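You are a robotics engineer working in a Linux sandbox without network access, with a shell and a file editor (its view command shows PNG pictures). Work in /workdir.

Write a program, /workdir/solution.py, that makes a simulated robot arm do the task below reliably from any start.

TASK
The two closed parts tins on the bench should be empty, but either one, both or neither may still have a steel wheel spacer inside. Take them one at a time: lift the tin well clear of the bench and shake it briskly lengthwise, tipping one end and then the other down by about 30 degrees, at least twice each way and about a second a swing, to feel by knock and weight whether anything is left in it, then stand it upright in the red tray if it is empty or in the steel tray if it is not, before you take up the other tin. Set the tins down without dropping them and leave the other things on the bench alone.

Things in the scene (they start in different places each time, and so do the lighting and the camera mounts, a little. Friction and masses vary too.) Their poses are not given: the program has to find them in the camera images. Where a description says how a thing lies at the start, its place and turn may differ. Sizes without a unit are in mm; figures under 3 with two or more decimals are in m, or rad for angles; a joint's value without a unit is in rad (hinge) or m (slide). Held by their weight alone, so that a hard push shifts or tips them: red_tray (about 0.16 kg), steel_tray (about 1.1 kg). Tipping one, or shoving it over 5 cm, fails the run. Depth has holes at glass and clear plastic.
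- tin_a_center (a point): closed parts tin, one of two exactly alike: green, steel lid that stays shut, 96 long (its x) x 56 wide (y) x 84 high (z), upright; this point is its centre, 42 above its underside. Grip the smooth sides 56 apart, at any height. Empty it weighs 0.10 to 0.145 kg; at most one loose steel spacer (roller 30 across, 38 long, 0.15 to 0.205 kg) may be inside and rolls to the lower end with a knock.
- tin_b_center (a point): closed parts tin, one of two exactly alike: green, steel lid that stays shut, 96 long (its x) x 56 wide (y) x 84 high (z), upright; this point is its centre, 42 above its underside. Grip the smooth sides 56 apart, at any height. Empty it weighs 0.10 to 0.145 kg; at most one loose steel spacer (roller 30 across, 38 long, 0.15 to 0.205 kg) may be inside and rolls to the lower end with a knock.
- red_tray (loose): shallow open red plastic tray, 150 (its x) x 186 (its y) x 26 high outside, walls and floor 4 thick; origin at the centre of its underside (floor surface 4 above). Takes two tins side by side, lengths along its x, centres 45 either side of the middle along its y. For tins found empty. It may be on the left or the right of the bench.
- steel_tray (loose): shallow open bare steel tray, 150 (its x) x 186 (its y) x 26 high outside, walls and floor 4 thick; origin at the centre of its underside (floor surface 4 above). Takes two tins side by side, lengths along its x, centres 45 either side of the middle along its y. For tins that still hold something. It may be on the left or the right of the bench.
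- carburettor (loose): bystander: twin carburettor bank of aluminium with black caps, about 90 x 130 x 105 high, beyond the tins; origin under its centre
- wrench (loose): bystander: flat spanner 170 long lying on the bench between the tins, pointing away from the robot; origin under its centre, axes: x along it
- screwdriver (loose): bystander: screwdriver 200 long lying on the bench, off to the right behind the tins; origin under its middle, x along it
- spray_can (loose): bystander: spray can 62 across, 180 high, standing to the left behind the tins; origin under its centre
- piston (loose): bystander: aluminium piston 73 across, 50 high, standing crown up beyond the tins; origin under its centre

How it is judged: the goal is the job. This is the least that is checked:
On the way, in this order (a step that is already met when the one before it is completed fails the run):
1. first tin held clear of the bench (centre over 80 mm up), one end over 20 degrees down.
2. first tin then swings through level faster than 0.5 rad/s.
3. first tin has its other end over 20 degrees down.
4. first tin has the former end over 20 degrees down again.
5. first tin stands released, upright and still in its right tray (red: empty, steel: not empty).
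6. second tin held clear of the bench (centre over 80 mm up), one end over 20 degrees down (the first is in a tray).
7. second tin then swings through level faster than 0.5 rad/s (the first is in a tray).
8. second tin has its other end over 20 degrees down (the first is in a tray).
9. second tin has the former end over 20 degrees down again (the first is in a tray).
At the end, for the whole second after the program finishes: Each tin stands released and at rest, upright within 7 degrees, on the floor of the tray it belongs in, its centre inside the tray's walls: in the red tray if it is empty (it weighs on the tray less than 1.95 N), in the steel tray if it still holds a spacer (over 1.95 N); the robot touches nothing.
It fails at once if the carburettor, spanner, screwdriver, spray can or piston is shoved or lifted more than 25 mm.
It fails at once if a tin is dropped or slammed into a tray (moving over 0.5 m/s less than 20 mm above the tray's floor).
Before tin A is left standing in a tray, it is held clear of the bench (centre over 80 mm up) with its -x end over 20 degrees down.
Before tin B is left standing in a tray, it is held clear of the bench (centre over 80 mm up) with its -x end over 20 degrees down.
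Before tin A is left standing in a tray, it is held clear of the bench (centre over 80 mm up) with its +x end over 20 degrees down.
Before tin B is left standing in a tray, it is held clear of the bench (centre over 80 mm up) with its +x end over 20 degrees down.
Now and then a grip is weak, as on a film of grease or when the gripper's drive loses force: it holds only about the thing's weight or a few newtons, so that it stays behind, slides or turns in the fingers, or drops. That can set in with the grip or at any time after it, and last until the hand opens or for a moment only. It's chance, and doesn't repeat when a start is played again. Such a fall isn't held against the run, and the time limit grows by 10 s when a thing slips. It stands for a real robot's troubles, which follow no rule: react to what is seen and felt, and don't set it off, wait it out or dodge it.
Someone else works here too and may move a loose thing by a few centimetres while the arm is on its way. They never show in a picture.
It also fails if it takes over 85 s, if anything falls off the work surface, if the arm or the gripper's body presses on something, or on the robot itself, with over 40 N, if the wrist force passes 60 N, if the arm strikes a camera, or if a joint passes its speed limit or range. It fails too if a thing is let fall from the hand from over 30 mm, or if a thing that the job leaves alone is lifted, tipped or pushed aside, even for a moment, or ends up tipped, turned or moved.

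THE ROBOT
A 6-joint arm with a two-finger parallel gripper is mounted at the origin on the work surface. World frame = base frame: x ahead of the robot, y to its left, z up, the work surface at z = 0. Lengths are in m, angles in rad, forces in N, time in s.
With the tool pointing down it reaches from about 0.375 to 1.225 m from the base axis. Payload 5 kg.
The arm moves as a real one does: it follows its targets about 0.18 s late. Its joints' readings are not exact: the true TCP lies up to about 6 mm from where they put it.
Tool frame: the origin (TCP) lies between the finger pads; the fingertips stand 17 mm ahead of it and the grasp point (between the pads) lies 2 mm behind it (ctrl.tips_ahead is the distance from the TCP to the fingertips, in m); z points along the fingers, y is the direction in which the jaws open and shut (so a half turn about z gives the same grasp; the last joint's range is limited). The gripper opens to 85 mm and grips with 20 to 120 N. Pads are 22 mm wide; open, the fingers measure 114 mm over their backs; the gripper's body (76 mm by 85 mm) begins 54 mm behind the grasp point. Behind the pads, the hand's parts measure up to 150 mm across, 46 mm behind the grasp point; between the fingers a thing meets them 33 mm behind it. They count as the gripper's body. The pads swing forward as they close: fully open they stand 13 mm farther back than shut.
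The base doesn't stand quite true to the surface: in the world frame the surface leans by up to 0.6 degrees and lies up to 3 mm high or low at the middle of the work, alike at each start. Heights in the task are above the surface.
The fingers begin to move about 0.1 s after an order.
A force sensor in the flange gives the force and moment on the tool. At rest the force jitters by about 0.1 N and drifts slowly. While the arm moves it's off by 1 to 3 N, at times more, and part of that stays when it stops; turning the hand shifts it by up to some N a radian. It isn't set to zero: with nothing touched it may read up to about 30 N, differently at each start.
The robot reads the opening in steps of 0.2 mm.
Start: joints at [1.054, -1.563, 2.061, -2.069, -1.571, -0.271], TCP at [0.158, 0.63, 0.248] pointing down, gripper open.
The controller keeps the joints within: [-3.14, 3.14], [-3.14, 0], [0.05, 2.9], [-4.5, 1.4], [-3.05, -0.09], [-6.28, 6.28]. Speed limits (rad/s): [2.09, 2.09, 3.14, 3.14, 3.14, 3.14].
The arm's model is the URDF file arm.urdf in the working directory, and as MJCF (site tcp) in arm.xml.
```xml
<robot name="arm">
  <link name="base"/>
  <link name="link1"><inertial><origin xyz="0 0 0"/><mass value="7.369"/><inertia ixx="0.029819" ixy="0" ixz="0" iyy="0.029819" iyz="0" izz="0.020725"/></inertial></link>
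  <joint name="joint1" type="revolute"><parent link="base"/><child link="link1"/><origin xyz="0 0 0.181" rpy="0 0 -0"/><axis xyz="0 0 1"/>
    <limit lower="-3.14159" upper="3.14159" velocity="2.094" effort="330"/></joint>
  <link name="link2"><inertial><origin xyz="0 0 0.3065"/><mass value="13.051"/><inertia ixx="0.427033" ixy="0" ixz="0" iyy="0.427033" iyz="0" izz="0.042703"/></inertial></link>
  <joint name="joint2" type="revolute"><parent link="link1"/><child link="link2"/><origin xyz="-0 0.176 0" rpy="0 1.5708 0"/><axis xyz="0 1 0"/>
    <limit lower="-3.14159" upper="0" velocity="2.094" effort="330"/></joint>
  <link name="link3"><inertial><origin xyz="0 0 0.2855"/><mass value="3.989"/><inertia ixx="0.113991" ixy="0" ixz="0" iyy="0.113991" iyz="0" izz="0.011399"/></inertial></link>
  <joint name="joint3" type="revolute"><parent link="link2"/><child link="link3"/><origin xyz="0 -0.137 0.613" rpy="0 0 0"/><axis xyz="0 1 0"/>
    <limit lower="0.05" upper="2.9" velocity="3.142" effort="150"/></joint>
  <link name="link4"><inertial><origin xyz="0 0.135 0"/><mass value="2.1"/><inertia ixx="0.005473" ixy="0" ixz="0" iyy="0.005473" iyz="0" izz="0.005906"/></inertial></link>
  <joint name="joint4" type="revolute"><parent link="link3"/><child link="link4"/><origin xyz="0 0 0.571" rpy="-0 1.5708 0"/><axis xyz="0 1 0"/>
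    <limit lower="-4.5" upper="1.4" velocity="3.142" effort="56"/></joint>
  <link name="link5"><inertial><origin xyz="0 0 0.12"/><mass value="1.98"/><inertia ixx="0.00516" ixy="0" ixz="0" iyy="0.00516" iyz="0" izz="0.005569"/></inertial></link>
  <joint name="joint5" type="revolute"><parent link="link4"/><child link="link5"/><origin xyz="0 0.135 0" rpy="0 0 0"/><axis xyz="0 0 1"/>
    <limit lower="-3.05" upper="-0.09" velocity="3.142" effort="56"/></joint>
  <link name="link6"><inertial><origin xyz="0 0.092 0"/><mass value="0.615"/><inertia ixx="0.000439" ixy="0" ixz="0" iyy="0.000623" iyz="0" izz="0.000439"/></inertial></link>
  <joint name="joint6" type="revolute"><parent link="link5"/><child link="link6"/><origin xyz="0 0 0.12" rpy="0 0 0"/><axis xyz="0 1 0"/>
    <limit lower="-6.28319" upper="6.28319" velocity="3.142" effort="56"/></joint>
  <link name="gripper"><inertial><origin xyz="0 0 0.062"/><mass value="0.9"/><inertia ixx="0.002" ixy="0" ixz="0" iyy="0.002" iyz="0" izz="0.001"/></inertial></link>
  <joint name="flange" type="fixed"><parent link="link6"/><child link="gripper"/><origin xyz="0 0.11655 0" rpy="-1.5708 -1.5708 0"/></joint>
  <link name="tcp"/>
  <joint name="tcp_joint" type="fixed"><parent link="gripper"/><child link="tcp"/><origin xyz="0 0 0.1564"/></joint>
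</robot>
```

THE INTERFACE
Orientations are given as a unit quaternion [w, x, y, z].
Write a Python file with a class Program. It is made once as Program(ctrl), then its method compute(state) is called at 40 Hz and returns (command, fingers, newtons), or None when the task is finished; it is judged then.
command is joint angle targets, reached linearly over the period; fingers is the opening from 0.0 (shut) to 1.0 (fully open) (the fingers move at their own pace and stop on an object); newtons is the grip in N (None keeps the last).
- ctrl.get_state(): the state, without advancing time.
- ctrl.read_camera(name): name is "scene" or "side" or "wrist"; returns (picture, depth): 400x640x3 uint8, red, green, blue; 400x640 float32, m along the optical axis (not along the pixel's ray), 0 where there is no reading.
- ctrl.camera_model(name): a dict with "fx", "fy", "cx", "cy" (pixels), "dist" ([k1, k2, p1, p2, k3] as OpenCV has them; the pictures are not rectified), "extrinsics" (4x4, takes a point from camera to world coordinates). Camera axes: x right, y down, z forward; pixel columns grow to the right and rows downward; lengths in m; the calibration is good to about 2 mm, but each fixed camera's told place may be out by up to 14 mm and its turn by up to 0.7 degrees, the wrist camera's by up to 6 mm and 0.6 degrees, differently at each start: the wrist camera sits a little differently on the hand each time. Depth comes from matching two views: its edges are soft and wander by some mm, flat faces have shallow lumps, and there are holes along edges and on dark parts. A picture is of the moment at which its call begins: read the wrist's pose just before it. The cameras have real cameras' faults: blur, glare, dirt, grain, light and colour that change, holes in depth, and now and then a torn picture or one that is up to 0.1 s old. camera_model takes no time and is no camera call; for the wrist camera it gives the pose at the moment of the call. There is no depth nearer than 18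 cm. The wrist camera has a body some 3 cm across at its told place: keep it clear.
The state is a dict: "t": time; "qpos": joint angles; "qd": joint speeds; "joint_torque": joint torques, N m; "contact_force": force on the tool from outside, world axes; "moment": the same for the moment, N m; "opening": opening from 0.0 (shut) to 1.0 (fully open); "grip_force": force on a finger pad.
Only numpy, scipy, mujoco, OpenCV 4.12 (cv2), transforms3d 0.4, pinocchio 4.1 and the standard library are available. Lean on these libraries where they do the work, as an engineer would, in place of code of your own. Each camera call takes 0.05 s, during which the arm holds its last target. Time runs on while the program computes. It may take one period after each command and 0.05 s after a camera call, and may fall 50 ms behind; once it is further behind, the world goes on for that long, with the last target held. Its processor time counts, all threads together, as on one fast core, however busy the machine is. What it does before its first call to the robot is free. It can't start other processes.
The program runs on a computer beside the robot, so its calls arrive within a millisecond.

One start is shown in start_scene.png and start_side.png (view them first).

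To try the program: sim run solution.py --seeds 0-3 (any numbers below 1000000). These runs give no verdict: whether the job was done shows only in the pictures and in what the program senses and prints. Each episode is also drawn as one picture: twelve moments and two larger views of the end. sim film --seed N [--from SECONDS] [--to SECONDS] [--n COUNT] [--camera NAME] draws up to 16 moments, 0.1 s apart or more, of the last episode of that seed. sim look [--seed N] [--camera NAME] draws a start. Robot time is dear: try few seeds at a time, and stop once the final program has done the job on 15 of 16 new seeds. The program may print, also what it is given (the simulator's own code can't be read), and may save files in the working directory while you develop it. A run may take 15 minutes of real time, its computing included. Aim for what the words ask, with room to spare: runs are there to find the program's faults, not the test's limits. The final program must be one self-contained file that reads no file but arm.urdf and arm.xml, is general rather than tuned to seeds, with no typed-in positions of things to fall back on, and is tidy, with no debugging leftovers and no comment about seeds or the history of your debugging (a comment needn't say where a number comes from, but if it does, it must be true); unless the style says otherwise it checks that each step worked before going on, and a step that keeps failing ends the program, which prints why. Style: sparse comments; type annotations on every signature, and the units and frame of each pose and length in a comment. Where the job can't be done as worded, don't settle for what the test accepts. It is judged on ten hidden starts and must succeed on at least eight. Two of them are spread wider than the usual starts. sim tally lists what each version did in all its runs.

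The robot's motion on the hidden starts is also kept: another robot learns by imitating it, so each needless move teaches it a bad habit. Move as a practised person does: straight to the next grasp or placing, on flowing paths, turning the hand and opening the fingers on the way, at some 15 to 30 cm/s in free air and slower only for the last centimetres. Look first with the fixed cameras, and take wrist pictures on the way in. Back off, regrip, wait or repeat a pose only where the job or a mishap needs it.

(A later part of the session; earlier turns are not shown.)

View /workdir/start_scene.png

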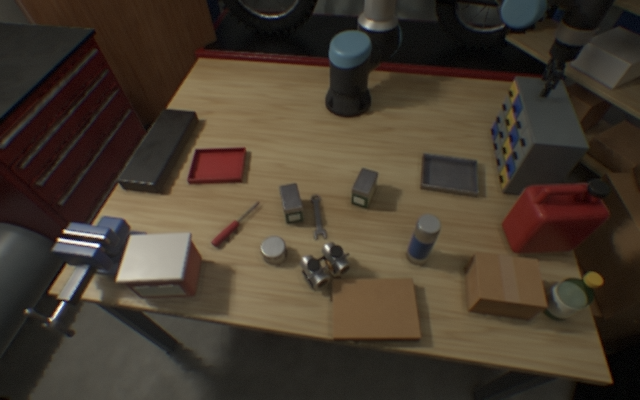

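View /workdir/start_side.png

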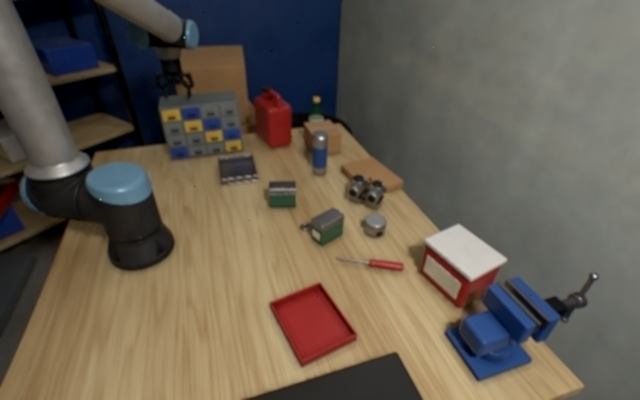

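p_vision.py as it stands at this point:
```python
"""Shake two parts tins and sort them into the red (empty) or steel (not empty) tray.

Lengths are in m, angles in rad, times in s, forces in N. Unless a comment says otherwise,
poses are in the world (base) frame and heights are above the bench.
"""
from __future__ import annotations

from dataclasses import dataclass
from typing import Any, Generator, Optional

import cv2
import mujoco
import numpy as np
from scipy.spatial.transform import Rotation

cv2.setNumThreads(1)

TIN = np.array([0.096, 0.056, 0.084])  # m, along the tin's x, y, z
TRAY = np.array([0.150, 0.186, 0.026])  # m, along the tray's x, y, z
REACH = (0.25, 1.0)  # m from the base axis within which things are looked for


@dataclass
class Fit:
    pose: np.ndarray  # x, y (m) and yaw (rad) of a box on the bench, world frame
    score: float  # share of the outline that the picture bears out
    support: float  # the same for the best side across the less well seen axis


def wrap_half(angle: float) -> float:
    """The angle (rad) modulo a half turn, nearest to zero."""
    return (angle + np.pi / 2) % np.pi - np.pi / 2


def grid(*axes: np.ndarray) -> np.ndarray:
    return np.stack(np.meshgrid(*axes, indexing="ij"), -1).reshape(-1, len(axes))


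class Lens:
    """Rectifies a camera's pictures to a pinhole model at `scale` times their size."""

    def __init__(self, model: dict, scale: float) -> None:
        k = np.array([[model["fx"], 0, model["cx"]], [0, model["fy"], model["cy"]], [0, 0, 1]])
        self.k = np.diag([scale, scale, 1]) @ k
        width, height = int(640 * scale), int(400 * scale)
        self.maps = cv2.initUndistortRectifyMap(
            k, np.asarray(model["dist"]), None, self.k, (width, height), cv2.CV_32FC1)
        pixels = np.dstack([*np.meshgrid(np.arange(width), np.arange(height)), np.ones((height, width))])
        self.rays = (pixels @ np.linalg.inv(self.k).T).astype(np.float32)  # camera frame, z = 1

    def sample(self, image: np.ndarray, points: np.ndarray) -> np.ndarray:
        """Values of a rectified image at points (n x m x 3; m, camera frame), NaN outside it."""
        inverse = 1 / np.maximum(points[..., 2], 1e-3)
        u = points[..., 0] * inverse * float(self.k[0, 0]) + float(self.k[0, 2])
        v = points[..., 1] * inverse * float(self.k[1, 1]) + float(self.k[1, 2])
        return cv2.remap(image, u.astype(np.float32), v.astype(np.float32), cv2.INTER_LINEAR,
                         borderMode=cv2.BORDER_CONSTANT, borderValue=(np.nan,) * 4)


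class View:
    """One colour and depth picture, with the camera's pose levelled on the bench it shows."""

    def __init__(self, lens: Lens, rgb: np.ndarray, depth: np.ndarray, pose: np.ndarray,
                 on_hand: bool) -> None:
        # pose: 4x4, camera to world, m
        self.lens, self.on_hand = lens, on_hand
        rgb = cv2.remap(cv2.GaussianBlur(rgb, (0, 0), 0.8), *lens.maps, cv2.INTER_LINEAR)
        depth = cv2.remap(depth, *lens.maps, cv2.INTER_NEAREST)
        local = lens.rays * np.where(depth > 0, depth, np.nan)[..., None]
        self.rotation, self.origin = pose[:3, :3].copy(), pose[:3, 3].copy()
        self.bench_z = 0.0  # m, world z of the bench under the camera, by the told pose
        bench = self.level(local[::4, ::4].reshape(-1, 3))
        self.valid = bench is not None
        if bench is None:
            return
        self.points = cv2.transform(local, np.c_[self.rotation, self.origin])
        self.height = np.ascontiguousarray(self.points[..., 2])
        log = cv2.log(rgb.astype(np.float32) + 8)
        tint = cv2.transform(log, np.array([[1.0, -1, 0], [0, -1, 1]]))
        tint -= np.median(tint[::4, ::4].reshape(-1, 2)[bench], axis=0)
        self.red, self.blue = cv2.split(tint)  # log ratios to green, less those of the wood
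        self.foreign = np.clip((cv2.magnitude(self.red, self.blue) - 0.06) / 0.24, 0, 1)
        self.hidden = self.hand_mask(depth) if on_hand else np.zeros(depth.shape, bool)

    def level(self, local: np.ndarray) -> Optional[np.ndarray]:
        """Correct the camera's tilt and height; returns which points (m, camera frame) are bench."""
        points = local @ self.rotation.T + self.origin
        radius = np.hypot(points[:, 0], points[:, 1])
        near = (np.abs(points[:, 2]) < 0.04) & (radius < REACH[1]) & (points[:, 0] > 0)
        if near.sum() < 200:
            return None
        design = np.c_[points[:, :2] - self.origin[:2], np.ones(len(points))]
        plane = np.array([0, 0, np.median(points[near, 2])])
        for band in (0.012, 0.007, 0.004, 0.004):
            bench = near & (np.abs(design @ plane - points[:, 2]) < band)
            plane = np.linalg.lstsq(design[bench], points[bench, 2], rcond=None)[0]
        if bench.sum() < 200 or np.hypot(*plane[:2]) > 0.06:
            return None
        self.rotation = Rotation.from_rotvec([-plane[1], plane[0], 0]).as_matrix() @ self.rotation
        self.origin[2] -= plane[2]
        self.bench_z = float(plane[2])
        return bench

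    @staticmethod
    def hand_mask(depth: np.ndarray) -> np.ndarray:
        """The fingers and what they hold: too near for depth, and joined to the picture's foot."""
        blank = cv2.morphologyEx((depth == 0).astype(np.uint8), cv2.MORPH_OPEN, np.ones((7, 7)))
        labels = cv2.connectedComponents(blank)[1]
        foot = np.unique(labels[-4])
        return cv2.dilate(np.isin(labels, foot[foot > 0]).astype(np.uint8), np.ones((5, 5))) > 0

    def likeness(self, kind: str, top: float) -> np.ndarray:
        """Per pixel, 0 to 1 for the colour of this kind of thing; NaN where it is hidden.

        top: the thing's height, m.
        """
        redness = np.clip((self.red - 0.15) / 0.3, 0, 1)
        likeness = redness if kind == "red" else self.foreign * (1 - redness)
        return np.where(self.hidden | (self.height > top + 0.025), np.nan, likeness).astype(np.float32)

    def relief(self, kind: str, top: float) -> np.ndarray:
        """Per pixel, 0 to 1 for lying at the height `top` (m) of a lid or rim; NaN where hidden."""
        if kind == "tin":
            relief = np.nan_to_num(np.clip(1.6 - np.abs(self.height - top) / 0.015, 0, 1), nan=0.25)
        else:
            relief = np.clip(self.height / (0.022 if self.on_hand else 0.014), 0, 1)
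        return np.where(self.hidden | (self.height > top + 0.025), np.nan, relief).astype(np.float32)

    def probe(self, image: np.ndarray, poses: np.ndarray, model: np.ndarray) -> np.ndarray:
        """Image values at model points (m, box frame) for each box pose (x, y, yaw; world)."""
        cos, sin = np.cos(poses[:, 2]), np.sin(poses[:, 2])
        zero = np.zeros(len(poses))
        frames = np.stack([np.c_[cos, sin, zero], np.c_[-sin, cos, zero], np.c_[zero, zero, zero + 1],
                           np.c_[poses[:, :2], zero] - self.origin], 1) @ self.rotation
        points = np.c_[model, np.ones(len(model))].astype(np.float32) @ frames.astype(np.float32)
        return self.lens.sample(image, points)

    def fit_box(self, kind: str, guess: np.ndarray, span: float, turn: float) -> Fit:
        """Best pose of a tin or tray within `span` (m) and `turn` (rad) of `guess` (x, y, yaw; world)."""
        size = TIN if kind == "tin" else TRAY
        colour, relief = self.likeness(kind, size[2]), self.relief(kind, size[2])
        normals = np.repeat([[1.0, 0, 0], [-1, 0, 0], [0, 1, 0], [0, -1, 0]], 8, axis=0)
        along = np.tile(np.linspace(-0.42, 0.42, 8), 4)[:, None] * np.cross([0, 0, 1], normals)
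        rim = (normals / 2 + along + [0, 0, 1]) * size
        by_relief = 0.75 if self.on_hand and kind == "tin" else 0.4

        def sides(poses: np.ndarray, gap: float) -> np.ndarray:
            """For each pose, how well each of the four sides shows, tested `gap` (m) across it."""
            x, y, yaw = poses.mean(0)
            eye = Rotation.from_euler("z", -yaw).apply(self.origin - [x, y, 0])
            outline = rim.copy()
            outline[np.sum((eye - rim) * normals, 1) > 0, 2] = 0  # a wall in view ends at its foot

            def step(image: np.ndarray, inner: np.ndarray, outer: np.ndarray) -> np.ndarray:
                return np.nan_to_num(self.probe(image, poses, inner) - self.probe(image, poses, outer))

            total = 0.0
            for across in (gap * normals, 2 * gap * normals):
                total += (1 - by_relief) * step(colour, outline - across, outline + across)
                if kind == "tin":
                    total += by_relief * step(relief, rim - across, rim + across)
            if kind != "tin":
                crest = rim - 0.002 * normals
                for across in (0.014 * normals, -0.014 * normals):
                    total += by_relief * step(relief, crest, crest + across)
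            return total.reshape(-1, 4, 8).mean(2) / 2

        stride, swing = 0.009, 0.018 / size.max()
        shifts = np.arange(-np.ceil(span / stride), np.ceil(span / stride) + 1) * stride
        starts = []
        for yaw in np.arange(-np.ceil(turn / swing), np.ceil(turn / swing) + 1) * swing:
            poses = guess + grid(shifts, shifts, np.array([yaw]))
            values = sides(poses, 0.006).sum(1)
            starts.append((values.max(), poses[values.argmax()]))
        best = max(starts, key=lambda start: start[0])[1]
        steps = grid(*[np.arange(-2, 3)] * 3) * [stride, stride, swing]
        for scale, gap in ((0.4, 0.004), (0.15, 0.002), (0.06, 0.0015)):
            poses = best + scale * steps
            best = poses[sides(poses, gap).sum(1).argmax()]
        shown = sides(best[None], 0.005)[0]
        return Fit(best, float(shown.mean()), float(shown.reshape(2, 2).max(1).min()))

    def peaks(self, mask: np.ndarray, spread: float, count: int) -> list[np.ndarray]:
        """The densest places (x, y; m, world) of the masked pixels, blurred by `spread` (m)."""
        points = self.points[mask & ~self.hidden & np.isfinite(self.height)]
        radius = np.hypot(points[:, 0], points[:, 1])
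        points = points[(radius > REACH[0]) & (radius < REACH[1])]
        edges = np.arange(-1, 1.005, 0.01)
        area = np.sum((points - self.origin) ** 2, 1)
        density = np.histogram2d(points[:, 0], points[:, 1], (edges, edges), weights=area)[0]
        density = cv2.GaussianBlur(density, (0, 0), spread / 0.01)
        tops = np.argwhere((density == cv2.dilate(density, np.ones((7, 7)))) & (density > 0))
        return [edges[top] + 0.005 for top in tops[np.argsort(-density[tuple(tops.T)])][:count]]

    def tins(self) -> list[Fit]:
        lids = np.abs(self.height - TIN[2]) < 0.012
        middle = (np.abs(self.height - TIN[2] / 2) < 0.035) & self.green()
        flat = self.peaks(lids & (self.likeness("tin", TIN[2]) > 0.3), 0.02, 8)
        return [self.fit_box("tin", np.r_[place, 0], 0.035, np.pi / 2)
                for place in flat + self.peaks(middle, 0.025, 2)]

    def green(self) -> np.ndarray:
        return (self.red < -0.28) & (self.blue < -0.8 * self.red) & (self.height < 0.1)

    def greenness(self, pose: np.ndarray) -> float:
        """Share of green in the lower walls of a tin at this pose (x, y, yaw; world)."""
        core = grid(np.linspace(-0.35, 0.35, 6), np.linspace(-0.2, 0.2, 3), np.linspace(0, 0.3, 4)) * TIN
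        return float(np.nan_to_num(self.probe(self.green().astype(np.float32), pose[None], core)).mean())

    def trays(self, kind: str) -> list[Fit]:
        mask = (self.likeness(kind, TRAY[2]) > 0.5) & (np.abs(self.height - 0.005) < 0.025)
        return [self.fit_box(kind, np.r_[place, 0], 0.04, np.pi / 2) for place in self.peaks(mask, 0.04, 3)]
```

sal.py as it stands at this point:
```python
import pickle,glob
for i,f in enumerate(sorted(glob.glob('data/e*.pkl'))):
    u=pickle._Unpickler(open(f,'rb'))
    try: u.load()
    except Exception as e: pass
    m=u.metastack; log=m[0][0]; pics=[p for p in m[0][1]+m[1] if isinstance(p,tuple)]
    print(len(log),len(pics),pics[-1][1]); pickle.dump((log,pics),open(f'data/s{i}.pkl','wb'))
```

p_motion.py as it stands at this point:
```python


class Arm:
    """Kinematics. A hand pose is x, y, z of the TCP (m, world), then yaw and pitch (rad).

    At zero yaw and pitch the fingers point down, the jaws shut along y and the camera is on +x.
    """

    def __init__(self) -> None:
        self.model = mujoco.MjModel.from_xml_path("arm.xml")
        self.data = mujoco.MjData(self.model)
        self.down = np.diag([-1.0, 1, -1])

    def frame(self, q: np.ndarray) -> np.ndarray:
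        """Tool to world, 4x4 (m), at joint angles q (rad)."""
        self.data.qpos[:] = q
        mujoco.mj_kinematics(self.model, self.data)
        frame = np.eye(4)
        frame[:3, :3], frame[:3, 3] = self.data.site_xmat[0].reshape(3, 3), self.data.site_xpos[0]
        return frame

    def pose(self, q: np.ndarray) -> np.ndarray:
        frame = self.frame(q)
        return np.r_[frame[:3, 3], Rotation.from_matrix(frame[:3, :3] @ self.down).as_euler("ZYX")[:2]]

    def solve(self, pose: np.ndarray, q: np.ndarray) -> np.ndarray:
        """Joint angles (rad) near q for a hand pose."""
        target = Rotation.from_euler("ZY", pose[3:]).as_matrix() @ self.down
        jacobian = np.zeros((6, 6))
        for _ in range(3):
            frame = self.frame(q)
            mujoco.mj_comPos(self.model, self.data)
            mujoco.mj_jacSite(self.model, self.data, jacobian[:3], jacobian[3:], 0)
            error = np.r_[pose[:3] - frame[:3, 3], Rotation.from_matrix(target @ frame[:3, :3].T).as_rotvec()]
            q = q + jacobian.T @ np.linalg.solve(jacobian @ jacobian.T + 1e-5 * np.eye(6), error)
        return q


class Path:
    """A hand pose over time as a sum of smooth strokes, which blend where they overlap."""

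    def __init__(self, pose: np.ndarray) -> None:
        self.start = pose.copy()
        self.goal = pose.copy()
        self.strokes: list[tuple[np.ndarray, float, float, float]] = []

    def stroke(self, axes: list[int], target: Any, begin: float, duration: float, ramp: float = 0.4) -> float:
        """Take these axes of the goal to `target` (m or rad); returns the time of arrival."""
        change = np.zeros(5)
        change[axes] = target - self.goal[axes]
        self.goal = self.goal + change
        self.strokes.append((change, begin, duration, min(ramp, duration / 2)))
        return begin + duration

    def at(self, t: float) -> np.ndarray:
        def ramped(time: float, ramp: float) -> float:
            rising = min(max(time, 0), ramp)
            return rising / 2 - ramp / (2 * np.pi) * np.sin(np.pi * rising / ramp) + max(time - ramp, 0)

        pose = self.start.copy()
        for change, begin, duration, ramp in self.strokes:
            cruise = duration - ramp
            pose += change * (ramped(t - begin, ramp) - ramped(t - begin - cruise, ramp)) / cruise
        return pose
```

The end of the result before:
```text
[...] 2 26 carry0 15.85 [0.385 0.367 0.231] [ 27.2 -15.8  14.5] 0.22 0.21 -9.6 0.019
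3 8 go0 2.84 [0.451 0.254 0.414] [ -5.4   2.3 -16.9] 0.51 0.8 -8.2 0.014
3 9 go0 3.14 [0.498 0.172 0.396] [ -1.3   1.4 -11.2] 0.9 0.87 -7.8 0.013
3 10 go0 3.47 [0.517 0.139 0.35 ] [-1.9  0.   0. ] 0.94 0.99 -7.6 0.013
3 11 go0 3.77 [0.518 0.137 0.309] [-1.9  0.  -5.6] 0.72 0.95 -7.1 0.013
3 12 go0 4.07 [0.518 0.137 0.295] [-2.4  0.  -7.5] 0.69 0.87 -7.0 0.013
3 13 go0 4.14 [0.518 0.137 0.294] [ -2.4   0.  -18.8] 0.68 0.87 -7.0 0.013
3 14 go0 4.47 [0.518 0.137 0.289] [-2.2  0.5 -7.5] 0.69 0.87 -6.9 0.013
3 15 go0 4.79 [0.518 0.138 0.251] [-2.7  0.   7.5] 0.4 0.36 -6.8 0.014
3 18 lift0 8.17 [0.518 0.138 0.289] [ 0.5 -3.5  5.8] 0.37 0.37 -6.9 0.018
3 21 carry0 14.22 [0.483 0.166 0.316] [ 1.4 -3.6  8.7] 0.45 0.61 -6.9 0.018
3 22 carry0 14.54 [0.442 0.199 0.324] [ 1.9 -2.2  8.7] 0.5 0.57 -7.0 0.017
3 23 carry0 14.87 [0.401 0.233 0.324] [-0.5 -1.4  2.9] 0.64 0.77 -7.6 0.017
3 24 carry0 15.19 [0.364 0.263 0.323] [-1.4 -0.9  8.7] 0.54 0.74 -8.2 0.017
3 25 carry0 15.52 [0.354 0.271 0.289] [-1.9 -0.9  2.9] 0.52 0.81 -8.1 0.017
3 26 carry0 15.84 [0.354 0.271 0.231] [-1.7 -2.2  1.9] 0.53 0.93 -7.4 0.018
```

```bash
cd /workdir; python3 - <<'E'
s=open('p_vision.py').read()
a=s.index("    def tins(");b=s.index("    def green(")
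s=s[:a]+s[b:]
a=s.index("    def trays(")
s=s[:a]+'''    def obstacles(self) -> np.ndarray:
        """Points (m, world) well above the bench, without those that depth smears behind edges."""
        height = np.nan_to_num(self.height)
        steady = cv2.morphologyEx(height, cv2.MORPH_GRADIENT, np.ones((3, 3))) < 0.015
        points = self.points[steady & (height > 0.04) & (height < 0.32)]
        return points[np.hypot(points[:, 0], points[:, 1]) > REACH[0]][::3]


class HeldTin:
    """Watches how the tin sits in the fingers, by the edges of its lid in the wrist picture.

    A seat is x, y, z (m) and pitch (rad) of the tin relative to a centred grip, in the hand's frame.
    """

    def __init__(self, lens: Lens, mount: np.ndarray) -> None:
        # mount: 4x4, camera to hand frame, m
        self.lens, self.mount = lens, mount
        self.reference = np.zeros(4)
        half_x, half_y = TIN[:2] / 2
        front = grid(np.array([half_x]), np.linspace(-0.02, 0.02, 8), np.array([GRIP_DEPTH]))
        flanks = [grid(np.linspace(0.018, 0.043, 8), np.array([y]), np.array([GRIP_DEPTH])) for y in (half_y, -half_y)]
        self.edges = np.vstack([front, *flanks])
        self.normals = np.repeat([[1.0, 0, 0], [0, 1, 0], [0, -1, 0]], 8, axis=0)

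    def scores(self, colour: np.ndarray, seats: np.ndarray, gap: float) -> np.ndarray:
        turns = Rotation.from_euler("y", seats[:, 3:]).as_matrix()

        def probe(image: np.ndarray, model: np.ndarray) -> np.ndarray:
            points = model @ turns.transpose(0, 2, 1) + (seats[:, None, :3] - self.mount[:3, 3])
            return np.nan_to_num(self.lens.sample(image, points @ self.mount[:3, :3]))

        step = probe(colour, self.edges - gap * self.normals) - probe(colour, self.edges + gap * self.normals)
        return step.mean(1)
'''
open('p_vision.py','w').write(s)
E
cat > t3.py <<'E'
import pickle
from p_vision import *
out=[]
for i in range(4):
  log,pics=pickle.load(open(f'data/s{i}.pkl','rb'));pics=[p for p in pics if p[0]=='wrist']
  L=Lens(pics[0][3],1);row=[]
  for j in(17,22,26):
    n,tag,st,m,r,d=pics[j]
    im=cv2.remap(r,*L.maps,1)[...,::-1].copy();d=cv2.remap(d,*L.maps,0)
    e=cv2.morphologyEx(((d<.01)).astype('u1'),cv2.MORPH_GRADIENT,np.ones((2,2)));im[e>0]=(255,0,0)
    row.append(cv2.resize(im[90:340,120:380],None,fx=2,fy=2))
  out.append(np.hstack(row))
cv2.imwrite('m_h.png',np.vstack(out))
E
python3 t3.py
```

View /workdir/m_h.png

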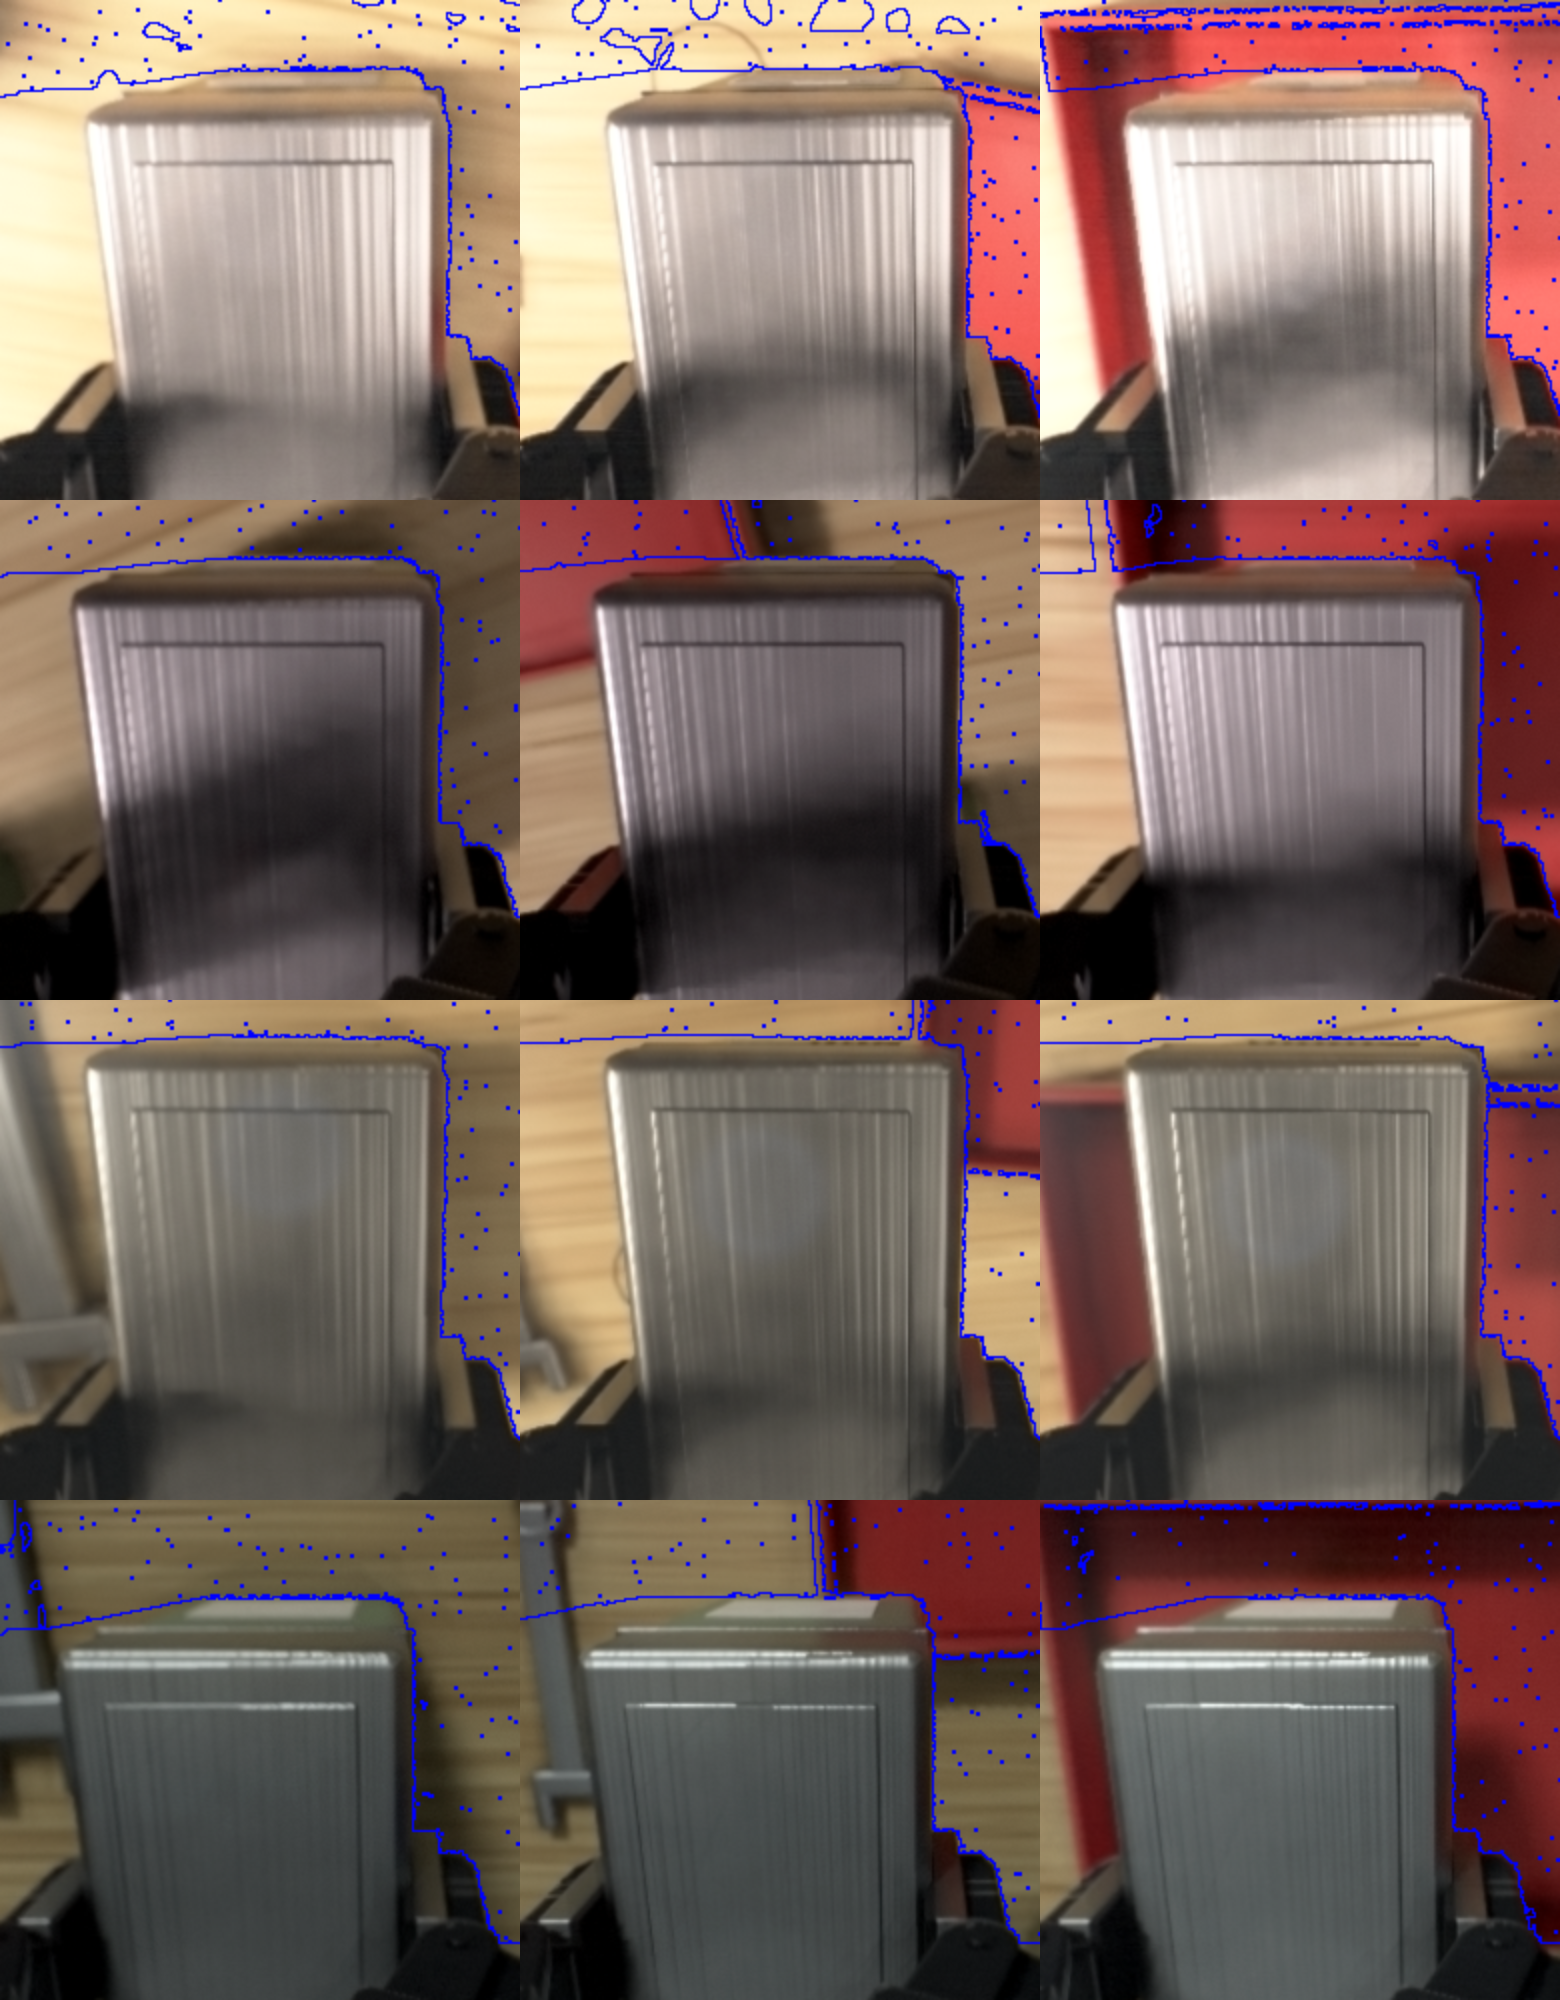

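```bash
cd /workdir; python3 - <<'E'
s=open('p_vision.py').read()
s=s[:s.index("class HeldTin:")]+'''class Seat:
    """How the tin sits in the fingers, from its outline in the wrist picture.

    A seat is x, y, z (m) and pitch (rad) of the tin off a centred grip, in the hand's frame.
    """

    def __init__(self, lens: Lens, mount: np.ndarray, rgb: np.ndarray, depth: np.ndarray) -> None:
        # mount: 4x4, camera to hand frame, m; the pictures show the tin as just gripped
        self.lens, self.mount = lens, mount
        front = grid([TIN[0] / 2], np.linspace(-0.018, 0.018, 8), [GRIP_DEPTH])
        flanks = [grid(np.linspace(0.018, 0.042, 8), [side * TIN[1] / 2], [GRIP_DEPTH]) for side in (1, -1)]
        self.lid = np.vstack([front, *flanks])
        self.normals = np.repeat([[1.0, 0, 0], [0, 1, 0], [0, -1, 0]], 8, axis=0)
        shifts = np.arange(-0.012, 0.0121, 0.002)
        self.reference = self.search(self.images(rgb, depth), grid(shifts, shifts[2:-2], shifts, [0]), [1, 1, 1, 0])

    def images(self, rgb: np.ndarray, depth: np.ndarray) -> tuple[np.ndarray, np.ndarray]:
        """Per pixel, 0 to 1: has the lid's tint, and is as near as the tin."""
        log = cv2.log(cv2.remap(cv2.blur(rgb, (3, 3)), *self.lens.maps, cv2.INTER_LINEAR).astype(np.float32) + 8)
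        tint = log[..., 2] - log[..., 0]
        middle = grid(np.linspace(0, 0.025, 6), np.linspace(-0.015, 0.015, 6), [GRIP_DEPTH])
        lid_tint = np.median(self.lens.sample(tint, ((middle - self.mount[:3, 3]) @ self.mount[:3, :3])[None]))
        near = (cv2.remap(depth, *self.lens.maps, cv2.INTER_NEAREST) < 0.21).astype(np.float32)
        return np.clip(1.2 + (tint - lid_tint) / 0.3, 0, 1), cv2.blur(near, (3, 3))

    def scores(self, images: tuple[np.ndarray, np.ndarray], seats: np.ndarray, gap: float) -> np.ndarray:
        """How well each seat's outline shows, tested `gap` (m) across it."""
        axes = (Rotation.from_euler("y", seats[:, 3:]).as_matrix().transpose(0, 2, 1) @ self.mount[:3, :3])
        origins = (seats[:, None, :3] - self.mount[:3, 3]) @ self.mount[:3, :3]

        def step(image: np.ndarray, points: np.ndarray, normals: np.ndarray) -> np.ndarray:
            inner, outer = (self.lens.sample(image, (points + side * gap * normals) @ axes + origins)
                            for side in (-1, 1))
            return np.nan_to_num(inner - outer).mean(1)

        end_in_view = -np.sum(origins[:, 0] * axes[:, 0], 1) > TIN[0] / 2
        top, foot = (step(images[1], self.lid[:8] - [0, 0, drop], self.normals[:8]) for drop in (0, TIN[2]))
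        return 0.7 * step(images[0], self.lid, self.normals) + 0.3 * np.where(end_in_view, foot, top)

    def search(self, images: tuple[np.ndarray, np.ndarray], seats: np.ndarray, free: list[int]) -> np.ndarray:
        """The best of the seats, refined along the free axes."""
        best = seats[(self.scores(images, seats, 0.003) + self.scores(images, seats, 0.0015)).argmax()]
        steps = grid(*[np.arange(-2 * on, 2 * on + 1) for on in free]) * [0.001, 0.001, 0.001, 0.02]
        for scale in (1, 0.4):
            seats = best + scale * steps
            best = seats[(self.scores(images, seats, 0.002) + self.scores(images, seats, 0.0007)).argmax()]
        return best

    def shift(self, rgb: np.ndarray, depth: np.ndarray, last: np.ndarray) -> np.ndarray:
        """The change of seat since the grip; `last` (the same) unless the picture speaks against it."""
        images = self.images(rgb, depth)
        seats = grid(np.arange(-0.012, 0.0121, 0.003), [0], np.arange(-0.028, 0.005, 0.004), np.arange(-8, 9) * 0.07)
        best = self.search(images, self.reference + seats, [1, 0, 1, 1])
        new, old = self.scores(images, np.array([best, self.reference + last]), 0.0015)
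        return best - self.reference if new > old + 0.15 else last
'''
s=s.replace("REACH = ","GRIP_DEPTH = 0.020  # m from the lid down to the TCP\nREACH = ",1).replace("def grid(*axes: np.ndarray)","def grid(*axes: Any)")
open('p_vision.py','w').write(s)
s=open('p_motion.py').read().replace("np.diag([-1.0, 1, -1])","np.diag([1.0, -1, -1])")
s+='''
    def brake(self, t: float, ramp: float = 0.2) -> None:
        """Drop all strokes and come to rest within `ramp` (s)."""
        pose = self.at(t)
        change = (self.at(t + 0.001) - pose) / 0.001 * ramp
        self.start, self.goal = pose - change / 2, pose + change / 2
        self.strokes = [(change, t - ramp, 2 * ramp, ramp)]

    def time_above(self, z: float, t: float) -> float:
        """The first time from t on at which the TCP is at or above z (m, world)."""
        while self.at(t)[2] < min(z, self.goal[2] - 0.001):
            t += 0.025
        return t
'''
open('p_motion.py','w').write(s)
E
cat > t3.py <<'E'
import pickle,time
from p_vision import *
exec(open('p_motion.py').read())
A=Arm()
for i in range(4):
  log,pics=pickle.load(open(f'data/s{i}.pkl','rb'));pics=[p for p in pics if p[0]=='wrist']
  L=Lens(pics[0][3],1)
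  n,tag,st,m,r,d=pics[17];mount=np.diag([1,-1,-1,1.])@np.linalg.inv(A.frame(st['qpos']))@m['extrinsics']
  t=time.process_time();S=Seat(L,mount,r,d);print(S.reference.round(4),time.process_time()-t)
  for j in range(18,27):
    r,d=pics[j][4:];t=time.process_time();s=S.shift(r,d,np.ones(4)*.02);dt=time.process_time()-t
    print('  ',(s*1000).round(1),S.scores(S.images(r,d),np.array([S.reference+s,S.reference]),.0015).round(2),round(dt,3))
E
python3 t3.py
```

```text
[ 0.0076 -0.0004 -0.009   0.    ] 0.011135670000000042
   [ 0.6  0.  -0.4 -8. ] [0.84 0.72] 0.009
   [ 0.6  0.  -0.4 -8. ] [0.81 0.72] 0.009
   [ 0.6  0.   0.  -8. ] [0.8  0.69] 0.009
   [ 0.6  0.   0.6 -8. ] [0.72 0.65] 0.01
   [ 0.6  0.  -1.2 -8. ] [0.79 0.68] 0.011
   [ 0.6  0.  -1.2 -8. ] [0.77 0.68] 0.01
   [  0.4   0.   -1.2 -12. ] [0.75 0.64] 0.01
   [  0.4   0.   -1.2 -12. ] [0.79 0.68] 0.009
   [  0.4   0.   -0.6 -12. ] [0.99 0.93] 0.01
[ 0.0104  0.001  -0.0088  0.    ] 0.01150026000000004
   [ 0.6  0.  -0.4 -8. ] [0.97 0.91] 0.011
   [ 0.6  0.  -0.4 -8. ] [0.97 0.91] 0.01
   [ 0.6  0.  -0.4 -8. ] [0.96 0.9 ] 0.012
   [ 0.6  0.  -0.4 -8. ] [0.97 0.89] 0.011
   [ 0.6  0.  -0.4 -8. ] [0.98 0.89] 0.01
   [  0.4   0.   -0.6 -12. ] [0.99 0.93] 0.01
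   [ 0.6  0.  -0.4 -8. ] [0.98 0.92] 0.01
   [ 0.6  0.  -0.8 -8. ] [0.99 0.92] 0.01
   [  0.4   0.   -0.6 -12. ] [0.99 0.92] 0.011
[ 0.0148  0.     -0.0124  0.    ] 0.010680009999999962
   [ 1.4  0.   0.  -4. ] [0.92 0.66] 0.01
   [ 1.4  0.   0.  -4. ] [0.92 0.65] 0.01
   [ 1.2  0.   0.  -8. ] [0.92 0.66] 0.01
   [ 1.2  0.  -0.4 -8. ] [0.86 0.59] 0.01
   [ 1.6  0.  -0.4 -8. ] [0.97 0.66] 0.01
   [ 1.2  0.  -0.4 -8. ] [0.94 0.69] 0.01
   [ 1.2  0.   0.  -8. ] [0.93 0.7 ] 0.01
   [ 1.2  0.  -0.4 -8. ] [0.96 0.71] 0.01
   [  1.   0.   0. -12.] [0.94 0.74] 0.01
[ 0.002   0.0044 -0.0088  0.    ] 0.01060895999999989
   [-0.4  0.  -1.4  0. ] [0.86 0.85] 0.01
   [-0.6  0.  -1.2  8. ] [0.86 0.86] 0.01
   [-0.4  0.  -1.4  0. ] [0.86 0.86] 0.01
   [-0.4  0.  -1.4  0. ] [0.87 0.85] 0.009
   [-0.4  0.  -1.8  0. ] [0.75 0.73] 0.01
   [-0.4  0.  -1.4  0. ] [0.88 0.86] 0.01
   [-0.4  0.  -1.8  0. ] [0.86 0.82] 0.01
   [-0.4  0.  -2.   0. ] [0.82 0.77] 0.01
   [-0.4  0.  -0.8 12. ] [0.86 0.8 ] 0.01
```

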